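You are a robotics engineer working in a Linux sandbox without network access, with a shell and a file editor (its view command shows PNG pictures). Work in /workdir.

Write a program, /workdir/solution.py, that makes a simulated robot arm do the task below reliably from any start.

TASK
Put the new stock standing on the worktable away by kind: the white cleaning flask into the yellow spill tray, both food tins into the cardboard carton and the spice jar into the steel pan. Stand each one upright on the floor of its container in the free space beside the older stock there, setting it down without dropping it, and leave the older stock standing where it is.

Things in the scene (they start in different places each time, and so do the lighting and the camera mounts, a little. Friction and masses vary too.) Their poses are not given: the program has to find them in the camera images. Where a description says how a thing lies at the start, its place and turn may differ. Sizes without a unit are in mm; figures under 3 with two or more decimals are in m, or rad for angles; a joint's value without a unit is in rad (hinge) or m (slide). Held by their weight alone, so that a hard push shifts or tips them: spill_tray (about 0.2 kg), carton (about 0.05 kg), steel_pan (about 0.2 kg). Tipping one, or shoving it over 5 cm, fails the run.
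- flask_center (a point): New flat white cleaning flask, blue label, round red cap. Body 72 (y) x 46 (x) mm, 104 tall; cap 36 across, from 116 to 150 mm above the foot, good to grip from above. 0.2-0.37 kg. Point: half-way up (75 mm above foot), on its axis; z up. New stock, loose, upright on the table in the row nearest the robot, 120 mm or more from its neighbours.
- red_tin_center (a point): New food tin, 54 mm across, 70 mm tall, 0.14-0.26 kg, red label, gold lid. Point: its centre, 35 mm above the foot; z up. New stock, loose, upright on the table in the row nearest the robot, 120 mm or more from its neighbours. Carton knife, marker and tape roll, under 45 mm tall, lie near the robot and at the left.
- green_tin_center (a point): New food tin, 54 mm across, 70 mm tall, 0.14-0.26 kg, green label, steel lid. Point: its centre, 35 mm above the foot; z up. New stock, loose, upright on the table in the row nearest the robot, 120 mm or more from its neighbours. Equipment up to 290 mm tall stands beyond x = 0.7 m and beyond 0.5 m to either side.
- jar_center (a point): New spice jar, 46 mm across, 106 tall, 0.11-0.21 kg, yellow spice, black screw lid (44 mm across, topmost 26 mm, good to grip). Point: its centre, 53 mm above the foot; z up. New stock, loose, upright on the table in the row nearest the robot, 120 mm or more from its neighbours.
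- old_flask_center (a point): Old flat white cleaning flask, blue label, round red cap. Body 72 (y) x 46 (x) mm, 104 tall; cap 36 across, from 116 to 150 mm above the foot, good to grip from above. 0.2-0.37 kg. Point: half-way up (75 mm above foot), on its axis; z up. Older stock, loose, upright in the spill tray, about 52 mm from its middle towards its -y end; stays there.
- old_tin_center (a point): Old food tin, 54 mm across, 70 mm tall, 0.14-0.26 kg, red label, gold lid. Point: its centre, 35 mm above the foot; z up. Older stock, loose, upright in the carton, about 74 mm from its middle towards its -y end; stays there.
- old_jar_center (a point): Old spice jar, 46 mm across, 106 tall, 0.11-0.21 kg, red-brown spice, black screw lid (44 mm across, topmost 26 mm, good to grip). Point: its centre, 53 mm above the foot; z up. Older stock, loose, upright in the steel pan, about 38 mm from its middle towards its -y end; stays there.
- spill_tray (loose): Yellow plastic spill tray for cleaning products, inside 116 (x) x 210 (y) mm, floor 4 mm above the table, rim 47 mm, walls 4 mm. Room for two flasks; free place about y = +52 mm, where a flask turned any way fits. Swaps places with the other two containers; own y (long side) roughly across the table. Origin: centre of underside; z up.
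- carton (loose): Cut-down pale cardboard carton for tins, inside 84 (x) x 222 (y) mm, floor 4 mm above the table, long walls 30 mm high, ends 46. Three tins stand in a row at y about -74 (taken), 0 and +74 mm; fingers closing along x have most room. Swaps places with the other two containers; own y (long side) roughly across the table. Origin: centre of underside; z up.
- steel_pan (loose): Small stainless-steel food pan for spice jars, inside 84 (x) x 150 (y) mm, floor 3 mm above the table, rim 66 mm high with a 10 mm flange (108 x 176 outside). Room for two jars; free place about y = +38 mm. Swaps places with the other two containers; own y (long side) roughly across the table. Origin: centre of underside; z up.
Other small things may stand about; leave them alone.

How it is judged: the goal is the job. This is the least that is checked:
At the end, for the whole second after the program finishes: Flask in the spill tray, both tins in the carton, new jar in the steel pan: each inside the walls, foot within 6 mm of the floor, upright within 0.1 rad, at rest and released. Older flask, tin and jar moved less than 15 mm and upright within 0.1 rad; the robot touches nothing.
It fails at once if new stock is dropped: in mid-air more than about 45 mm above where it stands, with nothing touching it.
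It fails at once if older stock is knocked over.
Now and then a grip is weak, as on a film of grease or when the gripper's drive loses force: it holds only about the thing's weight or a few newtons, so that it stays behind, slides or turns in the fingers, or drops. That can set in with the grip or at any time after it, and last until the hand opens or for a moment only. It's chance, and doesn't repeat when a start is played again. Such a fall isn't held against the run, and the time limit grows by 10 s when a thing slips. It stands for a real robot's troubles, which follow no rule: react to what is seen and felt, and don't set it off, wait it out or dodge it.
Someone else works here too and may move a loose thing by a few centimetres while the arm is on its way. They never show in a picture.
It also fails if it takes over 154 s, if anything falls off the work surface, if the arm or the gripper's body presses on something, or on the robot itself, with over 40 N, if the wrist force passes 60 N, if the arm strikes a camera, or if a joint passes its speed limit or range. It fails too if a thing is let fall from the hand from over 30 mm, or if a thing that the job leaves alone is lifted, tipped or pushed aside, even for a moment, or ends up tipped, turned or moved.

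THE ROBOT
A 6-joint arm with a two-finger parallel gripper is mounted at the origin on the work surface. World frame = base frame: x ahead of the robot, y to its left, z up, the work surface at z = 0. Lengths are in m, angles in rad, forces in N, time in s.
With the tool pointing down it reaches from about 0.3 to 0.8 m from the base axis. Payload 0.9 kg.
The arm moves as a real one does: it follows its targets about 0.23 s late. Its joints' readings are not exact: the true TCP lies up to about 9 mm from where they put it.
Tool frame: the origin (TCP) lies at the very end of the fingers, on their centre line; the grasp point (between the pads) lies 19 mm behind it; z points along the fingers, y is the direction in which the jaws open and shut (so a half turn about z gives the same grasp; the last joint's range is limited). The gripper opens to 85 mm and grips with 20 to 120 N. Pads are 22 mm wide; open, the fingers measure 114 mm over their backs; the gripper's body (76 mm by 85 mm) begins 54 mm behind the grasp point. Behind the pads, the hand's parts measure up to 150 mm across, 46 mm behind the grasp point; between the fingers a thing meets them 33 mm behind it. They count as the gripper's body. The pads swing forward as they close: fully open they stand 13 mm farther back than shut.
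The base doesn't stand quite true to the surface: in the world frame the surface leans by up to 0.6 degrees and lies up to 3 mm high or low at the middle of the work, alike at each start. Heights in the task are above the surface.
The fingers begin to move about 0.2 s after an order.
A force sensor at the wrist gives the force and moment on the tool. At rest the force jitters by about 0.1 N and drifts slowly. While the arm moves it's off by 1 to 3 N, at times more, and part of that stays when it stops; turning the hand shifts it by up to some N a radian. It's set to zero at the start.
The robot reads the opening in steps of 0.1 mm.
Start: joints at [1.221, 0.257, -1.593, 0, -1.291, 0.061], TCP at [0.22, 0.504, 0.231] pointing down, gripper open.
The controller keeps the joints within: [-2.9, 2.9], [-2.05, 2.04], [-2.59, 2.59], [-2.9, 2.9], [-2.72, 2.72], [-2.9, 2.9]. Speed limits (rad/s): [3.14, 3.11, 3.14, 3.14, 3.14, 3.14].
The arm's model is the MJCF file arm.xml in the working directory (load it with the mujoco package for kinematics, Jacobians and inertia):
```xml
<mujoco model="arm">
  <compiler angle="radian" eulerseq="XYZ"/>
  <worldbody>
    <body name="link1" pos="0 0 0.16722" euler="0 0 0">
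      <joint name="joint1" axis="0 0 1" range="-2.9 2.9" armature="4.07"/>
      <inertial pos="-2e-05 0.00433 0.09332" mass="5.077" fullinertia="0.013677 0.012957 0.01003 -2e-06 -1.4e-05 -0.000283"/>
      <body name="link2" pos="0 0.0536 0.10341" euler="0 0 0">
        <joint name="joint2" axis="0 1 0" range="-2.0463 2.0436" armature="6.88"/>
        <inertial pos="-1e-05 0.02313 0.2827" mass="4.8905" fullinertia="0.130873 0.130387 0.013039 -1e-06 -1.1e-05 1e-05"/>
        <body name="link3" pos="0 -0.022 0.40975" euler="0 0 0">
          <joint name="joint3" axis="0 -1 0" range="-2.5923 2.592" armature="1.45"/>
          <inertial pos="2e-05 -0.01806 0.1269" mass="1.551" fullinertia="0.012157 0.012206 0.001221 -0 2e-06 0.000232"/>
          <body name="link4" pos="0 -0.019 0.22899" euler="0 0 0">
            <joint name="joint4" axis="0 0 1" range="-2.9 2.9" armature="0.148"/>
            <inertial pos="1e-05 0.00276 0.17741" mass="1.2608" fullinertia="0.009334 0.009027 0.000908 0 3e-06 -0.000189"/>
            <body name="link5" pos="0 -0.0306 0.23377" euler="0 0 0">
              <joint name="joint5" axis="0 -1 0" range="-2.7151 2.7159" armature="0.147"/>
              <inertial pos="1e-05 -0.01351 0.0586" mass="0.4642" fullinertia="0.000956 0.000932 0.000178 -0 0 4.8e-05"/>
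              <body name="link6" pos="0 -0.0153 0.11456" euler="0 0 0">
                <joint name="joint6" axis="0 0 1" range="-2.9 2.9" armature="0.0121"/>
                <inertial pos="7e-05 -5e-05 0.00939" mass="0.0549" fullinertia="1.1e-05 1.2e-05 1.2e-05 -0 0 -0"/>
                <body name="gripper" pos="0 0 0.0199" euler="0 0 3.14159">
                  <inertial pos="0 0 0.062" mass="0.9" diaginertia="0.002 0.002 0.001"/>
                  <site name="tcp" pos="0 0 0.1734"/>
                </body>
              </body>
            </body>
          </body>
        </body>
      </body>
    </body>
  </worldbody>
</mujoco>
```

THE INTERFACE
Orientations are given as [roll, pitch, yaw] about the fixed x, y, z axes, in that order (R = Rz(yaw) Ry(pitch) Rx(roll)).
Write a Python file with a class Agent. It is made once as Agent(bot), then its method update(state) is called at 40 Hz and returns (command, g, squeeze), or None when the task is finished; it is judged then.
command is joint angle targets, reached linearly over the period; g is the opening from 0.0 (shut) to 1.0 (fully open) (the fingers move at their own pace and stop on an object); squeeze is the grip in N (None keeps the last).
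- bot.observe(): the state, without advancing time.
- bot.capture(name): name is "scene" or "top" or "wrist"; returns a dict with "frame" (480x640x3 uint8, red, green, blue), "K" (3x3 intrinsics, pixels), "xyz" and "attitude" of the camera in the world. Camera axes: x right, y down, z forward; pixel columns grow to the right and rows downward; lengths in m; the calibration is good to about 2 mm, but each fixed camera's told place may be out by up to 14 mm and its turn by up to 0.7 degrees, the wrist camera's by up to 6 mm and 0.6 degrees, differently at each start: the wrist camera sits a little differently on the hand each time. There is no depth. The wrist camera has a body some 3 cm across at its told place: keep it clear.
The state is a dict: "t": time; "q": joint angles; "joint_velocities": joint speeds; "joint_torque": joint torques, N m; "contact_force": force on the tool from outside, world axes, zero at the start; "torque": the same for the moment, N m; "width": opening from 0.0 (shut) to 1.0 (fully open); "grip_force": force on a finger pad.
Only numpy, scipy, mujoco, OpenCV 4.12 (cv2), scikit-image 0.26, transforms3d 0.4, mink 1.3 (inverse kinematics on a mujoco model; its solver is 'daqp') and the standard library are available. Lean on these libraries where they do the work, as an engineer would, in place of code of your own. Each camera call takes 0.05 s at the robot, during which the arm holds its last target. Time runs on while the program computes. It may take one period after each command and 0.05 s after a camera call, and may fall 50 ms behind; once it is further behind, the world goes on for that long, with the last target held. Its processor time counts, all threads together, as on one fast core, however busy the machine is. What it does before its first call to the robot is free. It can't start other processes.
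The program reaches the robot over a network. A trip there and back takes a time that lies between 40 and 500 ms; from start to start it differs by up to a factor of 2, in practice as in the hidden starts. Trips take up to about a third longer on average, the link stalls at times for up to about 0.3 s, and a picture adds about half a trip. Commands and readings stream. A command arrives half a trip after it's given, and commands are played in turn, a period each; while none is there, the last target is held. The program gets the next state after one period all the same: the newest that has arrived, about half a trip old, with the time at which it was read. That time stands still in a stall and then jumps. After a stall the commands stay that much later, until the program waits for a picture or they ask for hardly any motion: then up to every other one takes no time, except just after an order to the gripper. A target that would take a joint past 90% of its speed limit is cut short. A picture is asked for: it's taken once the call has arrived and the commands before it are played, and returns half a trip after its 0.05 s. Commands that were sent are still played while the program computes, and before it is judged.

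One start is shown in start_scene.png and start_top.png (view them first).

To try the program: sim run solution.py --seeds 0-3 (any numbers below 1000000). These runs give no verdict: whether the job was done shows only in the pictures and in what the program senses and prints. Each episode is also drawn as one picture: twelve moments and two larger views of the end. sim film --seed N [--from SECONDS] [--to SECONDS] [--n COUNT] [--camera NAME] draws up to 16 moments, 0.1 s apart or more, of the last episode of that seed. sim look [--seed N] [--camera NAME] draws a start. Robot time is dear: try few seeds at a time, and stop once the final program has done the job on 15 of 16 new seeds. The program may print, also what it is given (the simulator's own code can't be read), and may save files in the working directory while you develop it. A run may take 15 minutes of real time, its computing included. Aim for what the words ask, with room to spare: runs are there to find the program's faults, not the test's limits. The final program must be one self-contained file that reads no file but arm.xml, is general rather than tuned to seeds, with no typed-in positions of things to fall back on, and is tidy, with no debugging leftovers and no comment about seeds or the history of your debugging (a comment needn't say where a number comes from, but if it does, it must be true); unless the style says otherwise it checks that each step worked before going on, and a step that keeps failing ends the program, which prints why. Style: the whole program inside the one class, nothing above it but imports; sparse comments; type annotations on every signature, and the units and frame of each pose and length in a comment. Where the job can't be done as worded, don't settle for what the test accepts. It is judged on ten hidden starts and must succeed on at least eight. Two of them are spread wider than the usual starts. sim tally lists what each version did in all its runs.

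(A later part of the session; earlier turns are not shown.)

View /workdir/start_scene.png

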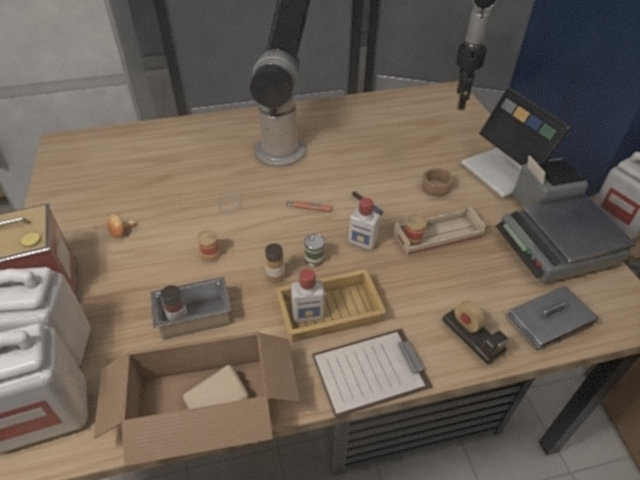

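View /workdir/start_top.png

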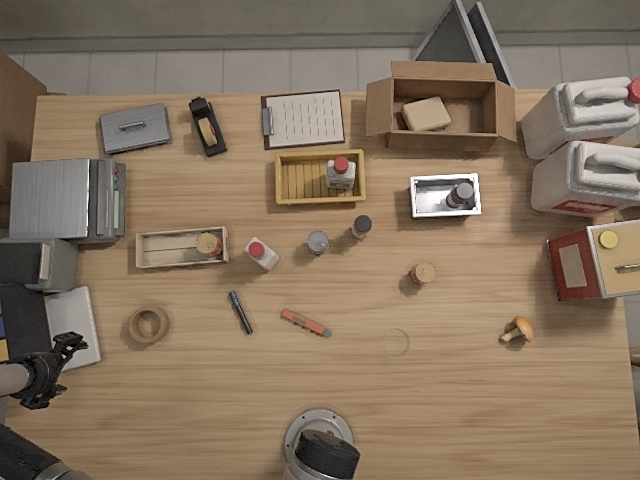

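```bash
cd /workdir; cat > solution.py <<'E'
from collections.abc import Callable, Generator
from dataclasses import dataclass, field
from typing import Any

import cv2
import mink
import mujoco
import numpy as np
from scipy.ndimage import distance_transform_edt, gaussian_filter1d
from scipy.optimize import least_squares, minimize
from scipy.spatial.transform import Rotation
from scipy.special import expit
from skimage.feature import peak_local_max
from skimage.graph import route_through_array
from transforms3d.euler import euler2mat


class Agent:
    """Puts the new stock away, finding everything with the wrist camera.

    Lengths are in m, angles in rad, forces in N and times in s. Places are in the world
    frame as the joint readings give it, unless another frame is named. A hand pose is the
    TCP's [x, y, z, yaw, pitch]; at pitch 0 the tool points down and its x axis, the camera's
    side, points along the yaw. A model pose is [x, y, z, yaw]. An outline is an array of
    short edges, shaped (edge, end, xyz), in its model's own frame.
    """

    Steps = Generator[None, None, Any]

    class Stuck(Exception):
        """The job cannot go on."""

    class Retry(Exception):
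        """A step failed with the hand empty; the item can be tried again."""

    @dataclass(frozen=True)
    class Kind:
        """A kind of stock. Lengths in m; heights are above its foot."""
        home: str
        lid: float       # radius of the top face
        height: float
        shoulder: float  # height of the body
        girth: float     # radius of the circle round the body
        hold: float      # height of the TCP in the grip
        marks: tuple     # (colour, radius, height); radius 0 is the top face

    @dataclass(frozen=True)
    class Shape:
        """A container. Lengths in m, in its own frame."""
        inner: tuple     # half sizes (x, y)
        outer: tuple
        floor: float
        rim: float       # height of the long walls
        ends: float      # height of the end walls
        old_y: float     # where the older stock stands

    @dataclass(eq=False)
    class Item:
        name: str
        kind: Any
        xy: np.ndarray   # axis, m, world

    @dataclass(eq=False)
    class Box:
        name: str
        shape: Any
        outline: np.ndarray
        xy: np.ndarray   # middle, m, world
        yaw: float       # rad, world

    @dataclass(eq=False)
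    class View:
        K: np.ndarray
        tool: np.ndarray     # 4x4 tool pose at the exposure, m, world
        lab: np.ndarray
        sharp: np.ndarray    # per pixel: edge direction (two channels) and 1 if unhidden
        broad: np.ndarray    # the same, blurred for searching
        colours: dict = field(default_factory=dict)

    KINDS = {
        "flask": Kind("spill tray", 0.0176, 0.150, 0.110, 0.042, 0.119,
                      (("red", 0, 0.150), ("red", 0, 0.150), ("grey", 0.023, 0.098))),
        "jar": Kind("steel pan", 0.0217, 0.106, 0.106, 0.023, 0.079,
                    (("grey", 0, 0.106), ("dark", 0, 0.106), ("dark", 0.022, 0.093))),
        "red tin": Kind("carton", 0.0268, 0.070, 0.070, 0.027, 0.034,
                        (("gold", 0, 0.070), ("red", 0.027, 0.032))),
        "green tin": Kind("carton", 0.0272, 0.070, 0.070, 0.027, 0.034,
                          (("grey", 0, 0.070), ("green", 0.027, 0.032))),
    }
    SHAPES = {
        "spill tray": Shape((0.058, 0.105), (0.0695, 0.118), 0.004, 0.047, 0.047, -0.052),
        "steel pan": Shape((0.042, 0.075), (0.054, 0.088), 0.003, 0.066, 0.066, -0.038),
        "carton": Shape((0.042, 0.111), (0.0455, 0.1145), 0.004, 0.030, 0.046, -0.074),
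    }
    OLD_STOCK = {"spill tray": "flask", "steel pan": "jar", "carton": "red tin"}

    # Hand poses (m, rad, world) whose pictures cover the work area from two directions.
    SURVEY = ((0.52, 0.25, 0.39, 0.0), (0.54, 0.0, 0.39, 0.0), (0.52, -0.25, 0.39, 0.0),
              (0.45, -0.31, 0.36, 1.5), (0.45, -0.11, 0.36, 1.5), (0.45, 0.09, 0.36, 1.5),
              (0.45, 0.27, 0.36, 1.5))
    AREA = ((0.24, 0.74), (-0.50, 0.50))  # x and y ranges searched, m, world

    PERIOD = 0.025       # s
    STROKE = 0.085       # full opening, m
    SQUEEZE = 35.0       # N
    TRAVEL_Z = 0.19      # TCP above the table, clear of all stock, m
    CARRY_Z = 0.058      # foot of a carried item above the table, m
    YAW_LIMIT = 2.3      # hand's yaw either side of the arm's bearing, rad
    LID_SEEN = 0.25      # least score that counts as found
    BOX_SEEN = 0.20
    TRIES = 4

    def __init__(self, bot: Any) -> None:
        self.bot = bot
        model = mujoco.MjModel.from_xml_path("arm.xml")
        self.commanded = mink.Configuration(model)
        self.measured = mink.Configuration(model)
        self.task = mink.FrameTask("tcp", "site", position_cost=1.0, orientation_cost=1.0)
        self.state = bot.observe()
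        self.commanded.update(np.array(self.state["q"]))
        tool = self._tool()
        self.pose = np.r_[tool[:3, 3], np.arctan2(tool[1, 0], tool[0, 0]), 0.0]
        self.opening = self.STROKE
        self.told_mount = np.eye(4)  # camera in the tool frame as the robot tells it, m
        self.mount = np.eye(4)       # the same after calibration
        self.table = np.zeros(3)     # table's z = table @ (1, x - 0.5, y), m, world
        self.items: list[Agent.Item] = []
        self.boxes: dict[str, Agent.Box] = {}
        self.waiting: list[Agent.Item] = []
        self.held: Agent.Item | None = None
        self.held_width = 0.0        # m
        self.held_lid = np.zeros(3)  # middle of the held lid, m, tool frame
        self.litter = np.zeros((0, 2))  # spots that are not bare table, m, world
        self.steps = self._job()

    def update(self, state: dict) -> tuple[np.ndarray, float, float] | None:
        self.state = state
        try:
            next(self.steps)
        except StopIteration:
            return None
        except self.Stuck as reason:
            self._say(f"giving up: {reason}")
            return None
        return self.commanded.q, self.opening / self.STROKE, self.SQUEEZE

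    def _say(self, text: str) -> None:
        print(f"{self.state['t']:6.1f} s  {text}")

    # ---- The job

    def _job(self) -> Steps:
        yield from self._survey()
        while self.waiting:
            item = min(self.waiting, key=self._awkwardness)
            for _ in range(self.TRIES):
                try:
                    yield from self._pick(item)
                    yield from self._put_away(item)
                    break
                except self.Retry as reason:
                    self._say(f"{item.name}: {reason}")
                    yield from self._find_again(item)
            else:
                raise self.Stuck(f"the {item.name} failed {self.TRIES} times")
            self.waiting.remove(item)
            self._say(f"{item.name} stands in the {item.kind.home}")

    def _survey(self) -> Steps:
        self.told_mount = np.linalg.inv(self._tool()) @ self._told_pose(self.bot.capture("wrist"))
        yield from self._move([[*self.pose[:2], 0.34, self.pose[3], 0.0]], 0.3)
        shots = []
        for pose in self.SURVEY:
            yield from self._move([[*pose, 0.0]], 0.35)
            yield from self._settle(0.006)
            shots.append(self.bot.capture("wrist"))
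        self._understand(shots)

    def _understand(self, shots: list[dict]) -> None:
        self._calibrate_on_pads(shots)
        views = [self._view(shot) for shot in shots]
        self._find_everything(views)
        self._calibrate_on_lids(views)
        for box in self.boxes.values():
            self._track_box(views, box)
        self._map_litter(views)

    def _awkwardness(self, item: Item) -> float:
        """Tall items go first, unless they are hemmed in or must be lifted over others."""
        room = self._best_yaw(item, item.xy, self._grip_opening(item), 0.0)[1]
        route = self._route(item, item.xy, self._slot(item))
        return 20 * max(0.008 - room, 0) + self._outside_leg(item, route)[:, 2].max() \
            - 0.5 * item.kind.height

    def _pick(self, item: Item) -> Steps:
        kind = item.kind
        self.opening = self._grip_opening(item)
        yield from self._rise()
        for height in (self.TRAVEL_Z, kind.height + 0.022):
            for _ in range(self.TRIES):
                aim = item.xy.copy()
                yaw, room = self._best_yaw(item, aim, self.opening, self.pose[3])
                if room < 0.002:
                    raise self.Stuck(f"no room for the fingers round the {item.name}")
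                if abs(yaw - self.pose[3]) > 0.01 or np.linalg.norm(aim - self.pose[:2]) > 0.01:
                    yield from self._rise()
                speed = 0.35 if height == self.TRAVEL_Z else 0.15
                yield from self._move([[*aim, self._table_z(aim) + height, yaw, 0.0]], speed)
                view = yield from self._look()
                if item not in self._track([view]):
                    raise self.Retry("not seen where it was")
                if np.linalg.norm(item.xy - aim) < 0.006:
                    break
            else:
                raise self.Retry("does not stay put in the pictures")
        ground = self._ground_z(item.xy)
        above = [*item.xy, ground + kind.height + 0.012, yaw, 0.0]
        grip = [*item.xy, ground + kind.hold, yaw, 0.0]
        pressed = self._force_guard(12.0)
        if (yield from self._move([above, grip], 0.06, pressed)):
            raise self.Retry("the fingers met something on the way down")
        yield from self._settle(0.001)
        yield from self._close(item)

    def _close(self, item: Item) -> Steps:
        self.opening = 0.0
        yield from self._wait(lambda: self.state["grip_force"] > 0.6 * self.SQUEEZE
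                              or self._width() < 0.01, 2.0)
        yield from self._wait(lambda: False, 0.15)
        if abs(self._width() - 2 * item.kind.lid) > 0.006:
            width = self._width()
            yield from self._release(item)
            raise self.Retry(f"the fingers closed to {width * 1000:.0f} mm")
        self.held, self.held_width = item, self._width()
        self.held_lid = np.array([0.0, 0.0, item.kind.hold - item.kind.height])
        view = yield from self._look()
        lid, score = self._lid_in_hand(view, (0.010, 0.002, 0.0))
        if score < self.LID_SEEN:
            yield from self._release(item)
            raise self.Retry("not seen between the fingers")
        self.held_lid = lid

    def _put_away(self, item: Item) -> Steps:
        box = self.boxes[item.kind.home]
        leg = self._outside_leg(item, self._route(item, item.xy, self._slot(item)))
        yield from self._carry(item, leg[:1, :2], leg[:, 2].max(), self.pose[3])
        yield from self._check_grip(item)
        towards = box.xy - leg[-1, :2]
        yaw = self._limit_yaw(np.arctan2(towards[1], towards[0]), leg[-1, :2])
        yield from self._carry(item, leg[:, :2], leg[:, 2].max(), yaw)
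        for _ in range(self.TRIES):
            view = yield from self._check_grip(item)
            if box in self._track([view]):
                break
        else:
            yield from self._set_down(item, 0.0)
            raise self.Retry(f"the {box.name} was not seen")
        slot = self._slot(item)
        yaw, room = self._best_yaw(item, slot, self.held_width + 0.012, self.pose[3])
        if room < 0.002:
            yield from self._set_down(item, 0.0)
            raise self.Stuck(f"no room for the fingers in the {box.name}")
        leg = self._route(item, self._held_xy(), slot)
        yield from self._carry(item, leg[:, :2], leg[:, 2].max(), yaw)
        view = yield from self._look()
        slip = yield from self._slip(item, view)
        self._track([view])
        slot = self._slot(item)
        yield from self._move([[*(slot + self.pose[:2] - self._held_xy()), *self.pose[2:]]], 0.05)
        yield from self._set_down(item, slip)
        yield from self._rise()
        view = yield from self._look()
        if item not in self._track([view]) or not self._is_home(item):
            raise self.Retry(f"not standing in the {box.name}")

    def _carry(self, item: Item, path: np.ndarray, foot: float, yaw: float) -> Steps:
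        """Takes the item along path (xy, m, world) with its foot `foot` m above the table."""
        lift = foot + item.kind.hold
        start_z = self._table_z(self.pose[:2]) + lift
        legs = []
        if start_z > self.pose[2] + 0.004:
            legs.append(([[*self.pose[:2], start_z, *self.pose[3:]]], 0.08))
        if len(path) > 1 or yaw != self.pose[3]:
            yaws = np.linspace(self.pose[3], yaw, len(path) + 1)[1:]
            legs.append(([[*xy, self._table_z(xy) + lift, turn, 0.0]
                          for xy, turn in zip(path, yaws)], 0.16))
        for poses, speed in legs:
            yield from self._move(poses, speed, self._lost)
            yield from self._settle(0.006)
            self._check_held(item)

    def _check_held(self, item: Item) -> None:
        item.xy = self._held_xy()
        if self._lost():
            self.held = None
            raise self.Retry("slipped out of the fingers")

    def _slip(self, item: Item, view: View) -> Steps:
        """How far (m) the held item has slid down since it was gripped."""
        yield from self._wait(lambda: False, 0.05)
        self._check_held(item)
        lid, score = self._lid_in_hand(view, (0.001, 0.001, -self.held_lid[2]))
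        return max(lid[2] - self.held_lid[2], 0.0) if score > self.LID_SEEN else -self.held_lid[2]

    def _check_grip(self, item: Item) -> Steps:
        """Returns a picture if the grip is sound; else stands the item down for a new grip."""
        view = yield from self._look()
        slip = yield from self._slip(item, view)
        if slip > 0.004:
            yield from self._set_down(item, slip)
            raise self.Retry(f"slid {slip * 1000:.0f} mm in the fingers")
        return view

    def _set_down(self, item: Item, slip: float) -> Steps:
        """Lowers the item, which hangs `slip` m low, until it is felt to stand, and lets go."""
        item.xy = self._held_xy()
        rest_z = self._ground_z(item.xy) + item.kind.hold
        near = [*self.pose[:2], min(rest_z + slip + 0.006, self.pose[2]), *self.pose[3:]]
        pressed = self._force_guard(8.0)
        if not (yield from self._move([near], 0.06, pressed)):
            yield from self._settle(0.002)
            pressed = self._force_guard(3.5)
            yield from self._move([[*self.pose[:2], rest_z - 0.007, *self.pose[3:]]], 0.007, pressed)
        yield from self._settle(0.002)
        self._check_held(item)
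        if self.pose[2] > rest_z + slip + 0.02:
            raise self.Stuck(f"the {item.name} rests on something above the floor")
        yield from self._release(item)

    def _release(self, item: Item) -> Steps:
        self.opening = min(max(self._width(), 2 * item.kind.lid) + 0.014, self.STROKE)
        yield from self._wait(lambda: self._width() > self.opening - 0.003, 2.0)
        self.held = None

    def _find_again(self, item: Item) -> Steps:
        yield from self._release(item)
        yield from self._rise()
        self.opening = self.STROKE
        views = []
        for turn in (-0.7, 0.7):
            yaw = np.arctan2(item.xy[1], item.xy[0]) + turn
            yield from self._move([[*item.xy, 0.28, yaw, 0.0]], 0.3)
            views.append((yield from self._look()))
        if not self._track_item(views, item, 0.15):
            raise self.Stuck(f"the {item.name} is not standing anywhere near")
        self._track(views)

    # ---- Room for the item and the hand

    def _table_z(self, xy: np.ndarray) -> np.ndarray:
        """Height (m, world) of the table at xy (m, world)."""
        return self.table[0] + self.table[1] * (xy[..., 0] - 0.5) + self.table[2] * xy[..., 1]

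    def _ground_z(self, xy: np.ndarray) -> np.ndarray:
        """Height (m, world) of the table, or of a container's floor, at xy (m, world)."""
        return self._table_z(xy) + sum(box.shape.floor * (self._gap(box, xy) < 0)
                                       for box in self.boxes.values())

    @staticmethod
    def _turned(xy: np.ndarray, yaw: float) -> np.ndarray:
        return np.asarray(xy) @ euler2mat(0, 0, yaw)[:2, :2].T

    def _gap(self, box: Box, xy: np.ndarray) -> np.ndarray:
        """Distance (m) from xy (m, world) to the container's outside; negative within."""
        beyond = np.abs(self._turned(xy - box.xy, -box.yaw)) - box.shape.outer
        return np.linalg.norm(np.maximum(beyond, 0), axis=-1) + np.minimum(beyond.max(-1), 0)

    def _obstacles(self, item: Item, xy: np.ndarray) -> list[tuple[np.ndarray, float]]:
        """For all but `item`: level distance from xy (m, world), and height above the table (m)."""
        found = []
        for other in self.items:
            if other is not item:
                distance = np.linalg.norm(xy - other.xy, axis=-1)
                foot = self._ground_z(other.xy) - self._table_z(other.xy)
                found.append((distance - other.kind.girth, foot + other.kind.shoulder))
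                found.append((distance - other.kind.lid, foot + other.kind.height))
        for box in self.boxes.values():
            shape = box.shape
            local = np.abs(self._turned(xy - box.xy, -box.yaw))
            outside = np.maximum(self._gap(box, xy), 0)
            for axis, height in enumerate((shape.rim, shape.ends)):
                within = np.maximum(shape.inner[axis] - local[..., axis], 0)
                found.append((np.maximum(outside, within), height))
        return found

    def _grip_opening(self, item: Item) -> float:
        """Opening (m) with which to come down round the item."""
        wide = 2 * item.kind.lid + 0.024
        roomy = self._best_yaw(item, item.xy, wide, 0.0)[1] > 0.008
        return wide if roomy else wide - 0.012

    def _best_yaw(self, item: Item, xy: np.ndarray, opening: float,
                  liked: float) -> tuple[float, float]:
        """Hand yaw for holding the item at xy (m, world), and the hand's clearance (m) there."""
        back = opening / 2 + 0.0145
        # Rectangles (x from, x to, half y, height above the TCP): fingers, links, body, camera.
        slabs = ((-0.012, 0.012, back, 0.002), (-0.016, 0.016, back + 0.010, 0.030),
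                 (-0.020, 0.020, 0.075, 0.050), (-0.040, 0.040, 0.045, 0.073),
                 (0.040, 0.098, 0.028, 0.120))
        hand = np.array([(x, y, z) for x0, x1, half, z in slabs for x in np.linspace(x0, x1, 3)
                         for y in np.linspace(-half, half, 9)])
        bearing = np.arctan2(xy[1], xy[0])
        yaws = np.r_[self._limit_yaw(liked, xy),
                     bearing + np.linspace(-self.YAW_LIMIT, self.YAW_LIMIT, 47)]
        spots = np.array([xy + self._turned(hand[:, :2], yaw) for yaw in yaws])
        heights = hand[:, 2] + item.kind.hold + self._ground_z(xy) - self._table_z(xy)
        room = np.min([np.maximum(distance, heights - top).min(axis=1)
                       for distance, top in self._obstacles(item, spots)], axis=0)
        best = np.argmax(np.minimum(room, 0.022) - 0.003 * np.abs(yaws - liked))
        return yaws[best], room[best]

    def _limit_yaw(self, yaw: float, xy: np.ndarray) -> float:
        bearing = np.arctan2(xy[1], xy[0])
        return float(np.clip(yaw, bearing - self.YAW_LIMIT, bearing + self.YAW_LIMIT))

    def _slot(self, item: Item) -> np.ndarray:
        """Where (xy, m, world) the item belongs, sharing the free length evenly."""
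        box = self.boxes[item.kind.home]
        girth = item.kind.girth
        taken = max(self._turned(other.xy - box.xy, -box.yaw)[1] + girth for other in self.items
                    if other not in self.waiting and other.kind.home == box.name)
        count = sum(other.kind.home == box.name for other in self.waiting)
        gap = (box.shape.inner[1] - taken - 2 * girth * count) / (count + 1)
        return box.xy + self._turned([0.0, taken + gap + girth], box.yaw)

    def _is_home(self, item: Item) -> bool:
        box = self.boxes[item.kind.home]
        offset = np.abs(self._turned(item.xy - self._slot(item), -box.yaw))
        return bool(np.all(offset < (0.013, 0.010)))

    def _route(self, item: Item, start: np.ndarray, goal: np.ndarray) -> np.ndarray:
        """A low way over bare table: rows of x, y (m, world) and the foot height needed (m)."""
        cell = 0.005
        known = np.array([start, goal] + [other.xy for other in self.items])
        low = np.minimum(known.min(axis=0), (0.33, -0.3))
        grid = self._grid(low, known.max(axis=0) + cell, cell)
        kind = item.kind
        needed = np.full(grid.shape[:2], self.CARRY_Z)
        cost = np.ones(grid.shape[:2])
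        for distance, top in self._obstacles(item, grid):
            # How far above the foot the item or the hand first reaches out that far.
            reach = np.interp(distance - 0.010, (0.045, 0.075, 0.076, 0.100, 0.101),
                              kind.hold + np.array([0.0, 0.05, 0.12, 0.12, 1.0]))
            reach[distance < kind.girth + 0.009] = 0.0
            needed = np.maximum(needed, top + 0.012 - reach)
            cost += 3 * np.clip(1 - (distance - kind.girth) / 0.035, 0, 1)
        bare = np.ones(grid.shape[:2], bool)
        spots = np.round((self.litter - low) / cell).astype(int)
        bare[tuple(spots[np.all((spots >= 0) & (spots < bare.shape), axis=1)].T)] = False
        if not bare.all():
            cost += 3 * (distance_transform_edt(bare) * cell < kind.girth + 0.015)
        cost += (needed - self.CARRY_Z) / 0.001
        ends = [tuple(np.round((xy - low) / cell).astype(int)) for xy in (start, goal)]
        cells = tuple(np.transpose(route_through_array(cost, *ends)[0]))
        path = gaussian_filter1d(grid[cells], 1.5, axis=0, mode="nearest")
        path[0], path[-1] = start, goal
        return np.c_[path, needed[cells]]

    def _outside_leg(self, item: Item, route: np.ndarray) -> np.ndarray:
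        """The part of a route before the item comes near its container."""
        near = self._gap(self.boxes[item.kind.home], route[:, :2]) < item.kind.girth + 0.02
        return route[:max(np.argmax(near), 1)]

    @staticmethod
    def _grid(low: np.ndarray, high: np.ndarray, step: float) -> np.ndarray:
        axes = [np.arange(a, b + step / 2, step) for a, b in zip(low, high)]
        return np.stack(np.meshgrid(*axes, indexing="ij"), axis=-1)

    # ---- Motion

    def _tool(self) -> np.ndarray:
        """Measured tool pose, 4x4, m, world."""
        self.measured.update(np.array(self.state["q"]))
        return self.measured.get_transform_frame_to_world("tcp", "site").as_matrix()

    def _width(self) -> float:
        """Measured opening, m."""
        return self.state["width"] * self.STROKE

    def _lost(self) -> bool:
        return self._width() < self.held_width - 0.008

    def _held_xy(self) -> np.ndarray:
        """Axis of the held item, m, world."""
        return self.pose[:2] + self._turned([self.held_lid[0], 0.0], self.pose[3])

    def _force_guard(self, limit: float) -> Callable[[], bool]:
        """A test for an upward push on the hand of `limit` N more than now."""
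        before = self.state["contact_force"][2]
        return lambda: self.state["contact_force"][2] - before > limit

    def _aim(self, pose: np.ndarray) -> None:
        self.pose = np.array(pose, float)
        turn = mink.SO3.from_matrix(euler2mat(np.pi, pose[4], pose[3]))
        self.task.set_target(mink.SE3.from_rotation_and_translation(turn, self.pose[:3]))
        for _ in range(2):
            step = mink.solve_ik(self.commanded, [self.task], 1.0, "daqp", damping=1e-6)
            self.commanded.integrate_inplace(step, 1.0)

    def _move(self, poses: list, speed: float, stop: Callable[[], bool] | None = None) -> Steps:
        """Runs through hand poses at `speed` m/s. Returns True if `stop` cut it short."""
        poses = np.vstack([self.pose, poses])
        change = np.diff(poses, axis=0)
        spans = np.maximum(np.linalg.norm(change[:, :3], axis=1) / speed,
                           np.abs(change[:, 3:]).max(axis=1) / 1.3)
        times = np.r_[0.0, np.cumsum(spans + 1e-6)]
        ease = 0.02 + 0.25 * speed
        ticks = np.arange(-2.5 * ease, times[-1] + 2.5 * ease, self.PERIOD)
        track = np.transpose([np.interp(ticks, times, values) for values in poses.T])
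        track = gaussian_filter1d(track, ease / self.PERIOD, axis=0, mode="nearest", truncate=2.5)
        for pose in [*track, poses[-1]]:
            if stop and stop():
                if stop != self._lost:
                    self._aim(np.r_[self.pose[:2], self._tool()[2, 3], self.pose[3:]])
                return True
            self._aim(pose)
            yield
        return False

    def _rise(self) -> Steps:
        z = self._table_z(self.pose[:2]) + self.TRAVEL_Z
        if self.pose[2] < z - 0.005:
            yield from self._move([[*self.pose[:2], z, *self.pose[3:]]], 0.2)

    def _wait(self, done: Callable[[], bool], longest: float) -> Steps:
        for _ in range(round(longest / self.PERIOD)):
            if done():
                return
            yield

    def _settle(self, tolerance: float) -> Steps:
        """Waits until the hand is within `tolerance` m of its target."""
        target = self.commanded.get_transform_frame_to_world("tcp", "site").as_matrix()
        corners = np.array([[0.0, 0.0, 0.0, 1.0], [0.08, 0.0, 0.0, 1.0]]).T  # tool frame, m
        yield from self._wait(
            lambda: np.linalg.norm((self._tool() - target) @ corners, axis=0).max() < tolerance, 2.0)

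    # ---- Pictures

    def _look(self) -> Steps:
        yield from self._settle(0.004)
        return self._view(self.bot.capture("wrist"))

    @staticmethod
    def _told_pose(shot: dict) -> np.ndarray:
        """Camera pose, 4x4, m, world."""
        pose = np.eye(4)
        pose[:3, :3], pose[:3, 3] = euler2mat(*shot["attitude"]), shot["xyz"]
        return pose

    @staticmethod
    def _project(K: np.ndarray, camera: np.ndarray, points: np.ndarray) -> np.ndarray:
        """Pixels of points (m) given in the same frame as the camera's 4x4 pose."""
        matrix = K @ np.linalg.inv(camera)[:3]
        pixels = cv2.perspectiveTransform(np.float32(points).reshape(1, -1, 3), matrix)
        return pixels.reshape(*np.shape(points)[:-1], 2)

    def _view(self, shot: dict, masked: bool = True) -> View:
        lab = cv2.cvtColor(np.float32(shot["frame"]) / 255, cv2.COLOR_RGB2Lab)
        lab = cv2.GaussianBlur(lab, (0, 0), 0.8)
        weighted = lab * np.float32([1, 2, 2])
        dx, dy = (cv2.Sobel(weighted, -1, *order, scale=1 / 8) for order in ((1, 0), (0, 1)))
        xx, yy, xy = (np.einsum("ijk,ijk->ij", a, b) for a, b in ((dx, dx), (dy, dy), (dx, dy)))
        strength = np.sqrt(xx + yy) + 1e-3
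        unhidden = self._unhidden(shot["K"]) if masked else np.ones_like(xx)
        # Edge direction as a doubled angle, so that its sign drops out; strong edges saturate.
        weight = unhidden / (strength * (strength + 3.0))
        sharp = cv2.merge([(xx - yy) * weight, 2 * xy * weight, unhidden])
        light, a, b = cv2.split(cv2.blur(lab, (3, 3)))
        chroma = cv2.magnitude(a, b)
        grey = expit((11 - chroma) / 1.5)
        colours = {"red": expit((a - 15) / 2) * expit((a - 0.75 * b) / 3),
                   "green": expit((-a - 2) / 1.5),
                   "gold": expit((0.22 * b - a) / 0.5) * expit((chroma - 18) / 2),
                   "grey": grey,
                   "dark": grey * expit((42 - light) / 4)}
        tool = self._told_pose(shot) @ np.linalg.inv(self.told_mount)
        return self.View(np.array(shot["K"]), tool, lab, sharp, cv2.GaussianBlur(sharp, (0, 0), 1.6),
                         {name: value * unhidden for name, value in colours.items()})

    def _unhidden(self, K: np.ndarray) -> np.ndarray:
        """1 for the pixels that the hand does not cover."""
        inner = self._width() / 2
        tip = -0.013 * (self._width() / self.STROKE) ** 2.7
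        # Each part is the hull of rectangles (half x, y from, y to, z), m, tool frame.
        pad = ((0.012, inner - 0.001, inner + 0.010, tip + 0.001),
               (0.012, inner - 0.001, inner + 0.024, tip - 0.038))
        links = ((0.020, inner + 0.002, inner + 0.036, tip - 0.040), (0.020, 0.010, 0.080, -0.085))
        palm = ((0.039, 0.0, 0.044, -0.080), (0.039, 0.0, 0.044, -0.100))
        mask = np.ones((480, 640), np.float32)
        for part in (pad, links, palm):
            for side in (-1, 1):
                corners = [(x, side * y, z) for half, *span, z in part
                           for x in (-half, half) for y in span]
                hull = cv2.convexHull(np.int32(self._project(K, self.mount, corners)))
                cv2.fillConvexPoly(mask, hull, 0.0)
        return mask

    @staticmethod
    def _line(start: tuple, end: tuple, count: int) -> np.ndarray:
        points = np.linspace(start, end, count + 1)
        return np.stack([points[:-1], points[1:]], axis=1)

    @staticmethod
    def _ring(radius: float, z: float, count: int = 40) -> np.ndarray:
        angles = np.linspace(0, 2 * np.pi, count, endpoint=False)[:, None] + (-0.03, 0.03)
        return np.stack([radius * np.cos(angles), radius * np.sin(angles), 0 * angles + z], axis=-1)

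    def _box_outline(self, shape: Shape) -> np.ndarray:
        lines = []
        for x, y in (shape.inner, shape.outer):
            for side in (-1, 1):
                lines.append(self._line((side * x, -y, shape.rim), (side * x, y, shape.rim), 12))
                lines.append(self._line((-x, side * y, shape.ends), (x, side * y, shape.ends), 8))
        return np.concatenate(lines)

    def _support(self, views: list[View], outline: np.ndarray, poses: np.ndarray,
                 broad: bool = False) -> tuple[np.ndarray, np.ndarray]:
        """How well the outline lies on edges at each model pose, and how much of it is in view."""
        poses = np.float32(np.atleast_2d(poses))[:, None, None, :]
        x, y, z = np.float32(outline).transpose(2, 0, 1)
        cos, sin = np.cos(poses[..., 3]), np.sin(poses[..., 3])
        points = np.stack([cos * x - sin * y + poses[..., 0], sin * x + cos * y + poses[..., 1],
                           z + poses[..., 2]], axis=-1)
        total, seen = 0.0, 0.0
        for view in views:
            ends = self._project(view.K, view.tool @ self.mount, points)
            along = ends[:, :, 1] - ends[:, :, 0]
            du, dv = along[..., 0], along[..., 1]
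            edge = cv2.remap(view.broad if broad else view.sharp, ends[:, :, 0] + along / 2,
                             None, cv2.INTER_LINEAR)
            match = (edge[..., 0] * (dv * dv - du * du) - edge[..., 1] * 2 * du * dv)
            total = total + (match / (du * du + dv * dv + 1e-9)).mean(axis=1)
            seen = seen + edge[..., 2].mean(axis=1)
        return total / (seen + 0.15), seen

    def _colour_match(self, views: list[View], kind: Kind, feet: np.ndarray) -> np.ndarray:
        """How well (0 to 1) the colours fit this kind standing at each of feet (xyz, m, world)."""
        matches = []
        for colour, radius, height in kind.marks:
            total, seen = 0.0, 0.0
            for view in views:
                camera = view.tool @ self.mount
                sight = camera[:3, 3] - feet - (0, 0, height)
                level = np.linalg.norm(sight[:, :2], axis=1, keepdims=True) + 1e-6
                if radius:
                    offsets = (radius * sight * (1, 1, 0) / level)[:, None]
                    weight = np.clip(level / sight[:, 2:] * 3 - 0.3, 0, 1)
                else:
                    offsets, weight = self._ring(0.7 * kind.lid, 0.0, 6)[:, 0], 1.0
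                pixels = self._project(view.K, camera, feet[:, None] + offsets + (0, 0, height))
                value = cv2.remap(view.colours[colour], pixels, None, cv2.INTER_LINEAR)
                shown = cv2.remap(view.sharp, pixels, None, cv2.INTER_NEAREST)[..., 2]
                total, seen = total + (weight * value).mean(1), seen + (weight * shown).mean(1)
            matches.append((total + 0.05) / (seen + 0.1))
        return np.mean(matches, axis=0)

    def _refine(self, views: list[View], outline: np.ndarray, pose: np.ndarray,
                axes: np.ndarray) -> tuple[np.ndarray, float]:
        """Best model pose near `pose`; each row of `axes` is one step along a free direction."""
        def misfit(steps: np.ndarray) -> float:
            return 0.001 * steps @ steps - self._support(views, outline, pose + steps @ axes)[0][0]
        simplex = np.r_[np.zeros((1, len(axes))), np.eye(len(axes))]
        best = minimize(misfit, simplex[0], method="Nelder-Mead",
                        options={"initial_simplex": simplex, "xatol": 0.1, "fatol": 0.01})
        return pose + best.x @ axes, -best.fun

    def _standing(self, xy: np.ndarray) -> np.ndarray:
        """Model poses of things standing at xy (m, world)."""
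        xy = np.reshape(xy, (-1, 2))
        return np.c_[xy, self._ground_z(xy), np.zeros(len(xy))]

    def _lid_scores(self, views: list[View], kind: Kind, xy: np.ndarray) -> np.ndarray:
        poses = self._standing(xy)
        colour = np.concatenate([self._colour_match(views, kind, part[:, :3])
                                 for part in np.array_split(poses, len(poses) // 30000 + 1)])
        likely = np.argsort(-colour)[:3000]
        edges = self._support(views, self._ring(kind.lid, kind.height, 24), poses[likely], True)[0]
        scores = np.zeros(len(poses))
        scores[likely] = edges * (0.2 + 0.8 * colour[likely])
        return scores.reshape(xy.shape[:-1])

    def _fit_lid(self, views: list[View], kind: Kind, xy: np.ndarray,
                 reach: float) -> tuple[np.ndarray, float]:
        """Best place (xy, m, world) for this kind's lid within `reach` m of xy, and its score."""
        ring = self._ring(kind.lid, kind.height)
        poses = self._standing(self._grid(xy - reach, xy + reach, 0.0015))
        start = poses[np.argmax(self._support(views, ring, poses, True)[0])]
        pose, edges = self._refine(views, ring, start, 0.001 * np.eye(4)[:2])
        return pose[:2], edges * (0.2 + 0.8 * self._colour_match(views, kind, pose[None, :3])[0])

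    def _fit_box(self, views: list[View], box: Box, poses: np.ndarray) -> tuple[np.ndarray, float]:
        """Best model pose for the container near any of `poses`, and its score."""
        start = poses[np.argmax(self._support(views, box.outline, poses, True)[0])]
        return self._refine(views, box.outline, start, np.diag([0.001, 0.001, 0, 0.01])[[0, 1, 3]])

    def _lid_in_hand(self, view: View, reach: tuple) -> tuple[np.ndarray, float]:
        """Middle of the held lid (m, tool frame) and its score; reach is (+-x, +-y, +z) in m."""
        low = self.held_lid - (reach[0], reach[1], 0.0)
        lids = self._grid(low, self.held_lid + reach, 0.001).reshape(-1, 3)
        poses = np.c_[lids @ view.tool[:3, :3].T + view.tool[:3, 3], np.zeros(len(lids))]
        scores = self._support([view], self._ring(self.held.kind.lid, 0.0), poses)[0]
        return lids[np.argmax(scores)], scores.max()

    # ---- Finding and following things

    def _calibrate_on_pads(self, shots: list[dict]) -> None:
        """Shifts the camera's mount so that the open pads appear where they are."""
        self.mount = self.told_mount.copy()
        view = self._view({**shots[0], "frame": np.median([s["frame"] for s in shots], axis=0)}, False)
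        view.tool = np.eye(4)
        edges = []
        for side in (-1, 1):
            y = side * self.STROKE / 2  # the pads' tips, m, tool frame
            edges += [self._line((-0.009, y, -0.013), (0.009, y, -0.013), 10),
                      self._line((0.0105, y + side * 0.001, -0.013), (0.0105, y + side * 0.006, -0.013), 10),
                      self._line((-0.0105, y, -0.015), (-0.0105, y, -0.038), 10)]
        pads = np.concatenate(edges)
        shifts = self._grid((-0.009, -0.009, -0.009, 0), (0.009, 0.009, 0.009, 0), 0.001).reshape(-1, 4)
        start = shifts[np.argmax(self._support([view], pads, shifts, True)[0])]
        shift, score = self._refine([view], pads, start, 0.0005 * np.eye(4)[:3])
        if score < self.LID_SEEN:
            raise self.Stuck("the finger pads are not seen in the wrist camera")
        self.mount[:3, 3] -= shift[:3]

    def _find_everything(self, views: list[View]) -> None:
        grid = self._grid(*np.transpose(self.AREA), 0.003)
        candidates = {}
        for name, kind in self.KINDS.items():
            scores = self._lid_scores(views, kind, grid)
            peaks = peak_local_max(scores, min_distance=12, num_peaks=3, threshold_rel=0.4,
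                                   exclude_border=False)
            candidates[name] = [(grid[tuple(peak)], scores[tuple(peak)]) for peak in peaks]
        for name, shape in self.SHAPES.items():
            old = self.OLD_STOCK[name]
            box = self.Box(name, shape, self._box_outline(shape), np.zeros(2), 0.0)
            offsets = self._grid((-0.012, -0.012), (0.012, 0.012), 0.004).reshape(-1, 2)
            fits = []
            for xy, _ in candidates[old]:
                poses = [(*(xy - self._turned(offset + (0, shape.old_y), yaw)), 0.0, yaw)
                         for yaw in np.arange(-0.6, 0.61, 0.05) for offset in offsets]
                near = [view for view in views
                        if self._support([view], box.outline, poses[len(poses) // 2])[1] > 0.4]
                if near:
                    fits.append((*self._fit_box(near, box, np.array(poses)), xy))
            pose, score, xy = max(fits, key=lambda fit: fit[1], default=(None, 0.0, None))
            if score < 0.6 * self.BOX_SEEN:
                raise self.Stuck(f"the {name} with its older stock was not found")
            box.xy, box.yaw = pose[:2], pose[3]
            self.boxes[name] = box
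            self.items.append(self.Item(f"old {old}", self.KINDS[old], xy))
        for name, kind in self.KINDS.items():
            free = [xy for xy, score in candidates[name] if score > 0.4 * self.LID_SEEN
                    and all(self._gap(box, xy) > 0.01 for box in self.boxes.values())
                    and all(np.linalg.norm(xy - item.xy) > 0.04 for item in self.items)]
            if not free:
                raise self.Stuck(f"the new {name} was not found")
            self.waiting.append(self.Item(name, kind, free[0]))
            self.items.append(self.waiting[-1])

    def _calibrate_on_lids(self, views: list[View]) -> None:
        """Solves for the camera's turn, the table's plane and the items' places together."""
        sightings = []
        for index, item in enumerate(self.items):
            ring = self._ring(item.kind.lid, item.kind.height)
            for view in views:
                if self._support([view], ring, self._standing(item.xy))[1] > 0.9:
                    xy, score = self._fit_lid([view], item.kind, item.xy, 0.009)
                    if score > self.LID_SEEN:
                        lid = np.r_[xy, self._ground_z(xy) + item.kind.height]
                        sightings.append((index, view, self._project(view.K, view.tool @ self.mount, lid)))
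        start, tips = self.mount, np.array([0.0, 0.0, -0.013])  # the open pads, m, tool frame
        places = np.array([item.xy for item in self.items])

        def misfit(x: np.ndarray) -> np.ndarray:
            turn = np.eye(4)
            turn[:3, :3] = Rotation.from_rotvec(0.005 * x[:3]).as_matrix()
            turn[:3, 3] = tips - turn[:3, :3] @ tips
            self.mount, self.table = turn @ start, x[3:6] * (0.005, 0.008, 0.008)
            for item, xy in zip(self.items, places + 0.01 * x[6:].reshape(-1, 2)):
                item.xy = xy
            lids = [np.r_[item.xy, self._ground_z(item.xy) + item.kind.height] for item in self.items]
            errors = [self._project(view.K, view.tool @ self.mount, lids[index]) - pixel
                      for index, view, pixel in sightings]
            return np.r_[np.ravel(errors) / 0.6, 0.7 * x]

        fit = least_squares(lambda x: misfit(x - 10), np.full(6 + places.size, 10.0),
                            loss="soft_l1", diff_step=1e-3, max_nfev=15)
        misfit(fit.x - 10)

    def _map_litter(self, views: list[View]) -> None:
        """Notes the spots of the table that no picture shows as bare wood."""
        grid = self._grid(*np.transpose(self.AREA), 0.004)
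        points = np.dstack([grid, self._table_z(grid)])
        bare, seen = np.zeros((2, *grid.shape[:2]), bool)
        for view in views:
            pixels = self._project(view.K, view.tool @ self.mount, points)
            shown = cv2.remap(view.sharp, pixels, None, cv2.INTER_NEAREST)[..., 2] > 0.5
            tint = cv2.remap(view.lab, pixels, None, cv2.INTER_LINEAR)[..., 1:]
            bare |= shown & (np.linalg.norm(tint - np.median(tint[shown], axis=0), axis=-1) < 8)
            seen |= shown
        for item in self.items:
            bare |= np.linalg.norm(grid - item.xy, axis=-1) < item.kind.girth + 0.03
        self.litter = grid[seen & ~bare]

    def _track(self, views: list[View]) -> list:
        """Updates the places of the things in view, and returns those that were found."""
        found = [box for box in self.boxes.values() if self._track_box(views, box)]
        return found + [item for item in self.items
                        if item is not self.held and self._track_item(views, item, 0.07)]

    def _track_item(self, views: list[View], item: Item, reach: float) -> bool:
        """Looks for the item where it was, then up to `reach` m away."""
        kind = item.kind
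        ring = self._ring(kind.lid, kind.height)
        if self._support(views, ring, self._standing(item.xy))[1] < 0.75:
            return False
        xy, score = self._fit_lid(views, kind, item.xy, 0.0045)
        if score < 1.6 * self.LID_SEEN:
            grid = self._grid(item.xy - reach, item.xy + reach, 0.002).reshape(-1, 2)
            for other in self.items:
                if other is not item and other is not self.held:
                    grid = grid[np.linalg.norm(grid - other.xy, axis=1) > 0.04]
            far_xy, far_score = self._fit_lid(
                views, kind, grid[np.argmax(self._lid_scores(views, kind, grid))], 0.003)
            if far_score > max(score, self.LID_SEEN) + 0.08:
                xy, score = far_xy, far_score
        if score > self.LID_SEEN:
            item.xy = xy
        return score > self.LID_SEEN

    def _track_box(self, views: list[View], box: Box) -> bool:
        """Looks for the container where it was, then some centimetres round."""
        here = np.r_[box.xy, self._table_z(box.xy), box.yaw]
        if self._support(views, box.outline, here)[1] < 0.4:
            return False
        steps = np.array([1, 1, 0, 10])
        pose, score = self._fit_box(views, box, here + steps * self._grid(
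            (-0.003, -0.003, 0, -0.003), (0.003, 0.003, 0, 0.003), 0.0015).reshape(-1, 4))
        if score < 1.5 * self.BOX_SEEN:
            far_pose, far_score = self._fit_box(views, box, here + steps * self._grid(
                (-0.054, -0.054, 0, -0.012), (0.054, 0.054, 0, 0.012), 0.003).reshape(-1, 4))
            if far_score > max(score, self.BOX_SEEN) + 0.08:
                pose, score = far_pose, far_score
        if score < self.BOX_SEEN:
            return False
        if np.linalg.norm(pose[:2] - box.xy) > 0.008:
            for item in self.items:
                if item is not self.held and self._gap(box, item.xy) < 0:
                    item.xy = pose[:2] + self._turned(item.xy - box.xy, pose[3] - box.yaw)
        box.xy, box.yaw = pose[:2], pose[3]
        return True
E
cat > dev/off.py <<'E'
import sys,pickle,time,numpy as np,cv2,os
os.chdir('/workdir'); sys.path[:0]=['/workdir','/workdir/dev']
from solution import Agent
from mont import mont
np.set_printoptions(precision=1,suppress=True,linewidth=170)
class Bot:
    def __init__(s,st): s.st=st
    def observe(s): return s.st
def overlay(a,v,img):
    img=img.copy(); img[v.sharp[...,2]<.5]//=1; 
    cs,_=cv2.findContours((v.sharp[...,2]<.5).astype(np.uint8),cv2.RETR_LIST,cv2.CHAIN_APPROX_NONE); cv2.drawContours(img,cs,-1,(255,0,255),1)
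    def dr(o,p,col):
        P=o@cv2.Rodrigues(np.array([0,0,float(p[3])]))[0].T+p[:3]
        for e in a._project(v.K,v.tool@a.mount,P):
            if abs(e).max()<2000: cv2.line(img,tuple(np.int32(e[0]*16)),tuple(np.int32(e[1]*16)),col,1,cv2.LINE_AA,4)
    for it in a.items: dr(a._ring(it.kind.lid,it.kind.height,60),a._standing(it.xy)[0],(0,255,0))
    for b in a.boxes.values(): dr(b.outline,np.r_[b.xy,a._table_z(b.xy),b.yaw],(0,255,255))
    return img
def report(a,views):
    print(' mount',(a.mount-a.told_mount)[:3,3]*1000,'table',a.table*1000,len(a.litter))
    for it in a.items: print('  ',it.name,it.xy*1000,[round(float(a._fit_lid([v],it.kind,it.xy,.003)[1]),2) for v in views if a._support([v],a._ring(it.kind.lid,it.kind.height),a._standing(it.xy))[1]>.75])
    for b in a.boxes.values():
        h=np.r_[b.xy,a._table_z(b.xy),b.yaw]
        print('  ',b.name,b.xy*1000,round(b.yaw,2),[round(float(a._fit_box([v],b,h[None])[1]),2) for v in views if a._support([v],b.outline,h)[1]>.4])
if __name__=='__main__':
  ims=[]
  for k in range(6):
    sh,_=pickle.load(open(f'dev/data/survey{k}.pkl','rb'))
    a=Agent(Bot(sh[2]['st'])); a.told_mount=np.linalg.inv(a._tool())@a._told_pose(sh[2])
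    t=time.process_time()
    try: a._understand(sh[3:])
    except Agent.Stuck as e: print('STUCK',e)
    print(k,'cpu',time.process_time()-t)
    V=[a._view(s) for s in sh[3:]]; report(a,V)
    ims+=[overlay(a,V[i],sh[3+i]['frame']) for i in (0,2,4)]
  mont(ims[:9],3,'dev/z.png');mont(ims[9:],3,'dev/z2.png')
E
python dev/off.py
```

View /workdir/dev/z2.png

```text
0 cpu 1.6086304569999998
 mount [ 4.3 -3.7  3.6] table [-1.9 -6.7  1.6] 2931
   old flask [ 617.9 -370.4] [0.56]
   old jar [561.5 319.3] [0.38, 0.39]
   old red tin [ 675. -119.] []
   flask [441.7  27.7] [0.61, 0.62, 0.4, 0.63]
   jar [562.3  86.8] [0.47, 0.49, 0.43]
   red tin [ 403.8 -208.5] [0.39, 0.37, 0.26]
   green tin [498.4 213.3] [0.36, 0.59, 0.41]
   spill tray [ 629.9 -320.2] -0.14 [0.44, 0.46]
   steel pan [570.9 354. ] -0.14 [0.57, 0.47, 0.48]
   carton [668.8 -43.2] 0.07 [0.52, 0.52, 0.4]
STUCK the spill tray with its older stock was not found
1 cpu 1.2138897799999997
 mount [3.9 2.8 2.8] table [0. 0. 0.] 0
2 cpu 1.469938129
 mount [ 6.  -1.2  1.3] table [-1.4  0.3 -2.3] 1708
   old flask [532.3 303.5] [0.62, 0.5]
   old jar [ 523.5 -390.6] [0.34]
   old red tin [ 572.6 -183.1] [0.44, 0.32, 0.27]
   flask [442.1 -39. ] [0.59, 0.61, 0.55]
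   jar [ 354.  -255.1] [0.51, 0.46, 0.53]
   red tin [384.9 292.3] [0.38, 0.47, 0.28]
   green tin [499.4  43.2] [0.52, 0.37, 0.59, 0.41]
   spill tray [536.1 355.7] -0.12 [0.55, 0.47, 0.42]
   steel pan [ 527.1 -355.2] -0.11 [0.52, 0.47]
   carton [ 580.3 -108.8] -0.13 [0.4, 0.51, 0.58, 0.44, 0.43]
3 cpu 1.453049741
 mount [ 0.4 -1.9  4.1] table [-2.4  3.4  5.8] 2045
   old flask [669. -20.] []
   old jar [625.8 278.3] [0.31, 0.34]
   old red tin [ 561.9 -461.6] [0.39]
   flask [495.9 178.4] [0.61, 0.63, 0.01]
   jar [ 366.6 -249.1] [0.46, 0.43, 0.5]
   red tin [473.7 -45.1] [0.44, 0.33, 0.39, 0.43]
   green tin [499.2  51.1] [0.55, 0.37, 0.4, 0.44]
   spill tray [664.2  28.6] 0.03 [0.5, 0.47, 0.34]
   steel pan [618.8 317.7] 0.01 [0.57, 0.53, 0.45]
   carton [ 566.8 -387.7] -0.09 [0.46, 0.4]
4 cpu 1.4323402289999994
 mount [-0.4 -1.1 -2.7] table [-3.1 -3.9  1.3] 1938
   old flask [592.8 330.8] [0.62]
   old jar [ 592.5 -418.1] [0.36]
   old red tin [638.5  18.3] [0.28, 0.31, 0.42, 0.37]
   flask [457.2 215.5] [0.59, 0.56, 0.63]
   jar [ 379.9 -203. ] [0.47]
   red tin [536.4 199.8] [0.26, 0.41, 0.28]
   green tin [432.  -58.8] [0.47, 0.41, 0.43, 0.36]
   spill tray [594.7 377.3] -0.12 [0.49, 0.43, 0.37]
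   steel pan [ 587.3 -380.2] 0.01 [0.45]
   carton [641.3  97.9] -0.09 [0.42, 0.52, 0.41, 0.38, 0.42]
5 cpu 1.46879253
 mount [-2.6 -2.3 -0.8] table [ -0.2 -10.1  -7.1] 2243
   old flask [ 654. -344.] []
   old jar [610.   -2.2] [0.41, 0.3, 0.41]
   old red tin [600.4 213.2] [0.33, 0.35, 0.37]
   flask [494.6 -62. ] [0.63, 0.51]
   jar [461.  203.2] [0.44, 0.38, 0.47]
   red tin [375.5 223.9] [0.29]
   green tin [ 478.4 -340.2] [0.43]
   spill tray [ 649.9 -292.9] -0.06 [0.55, 0.48]
   steel pan [614.6  32.4] -0.08 [0.43, 0.49, 0.57, 0.44]
   carton [612.5 284. ] -0.13 [0.52, 0.54, 0.49]
```

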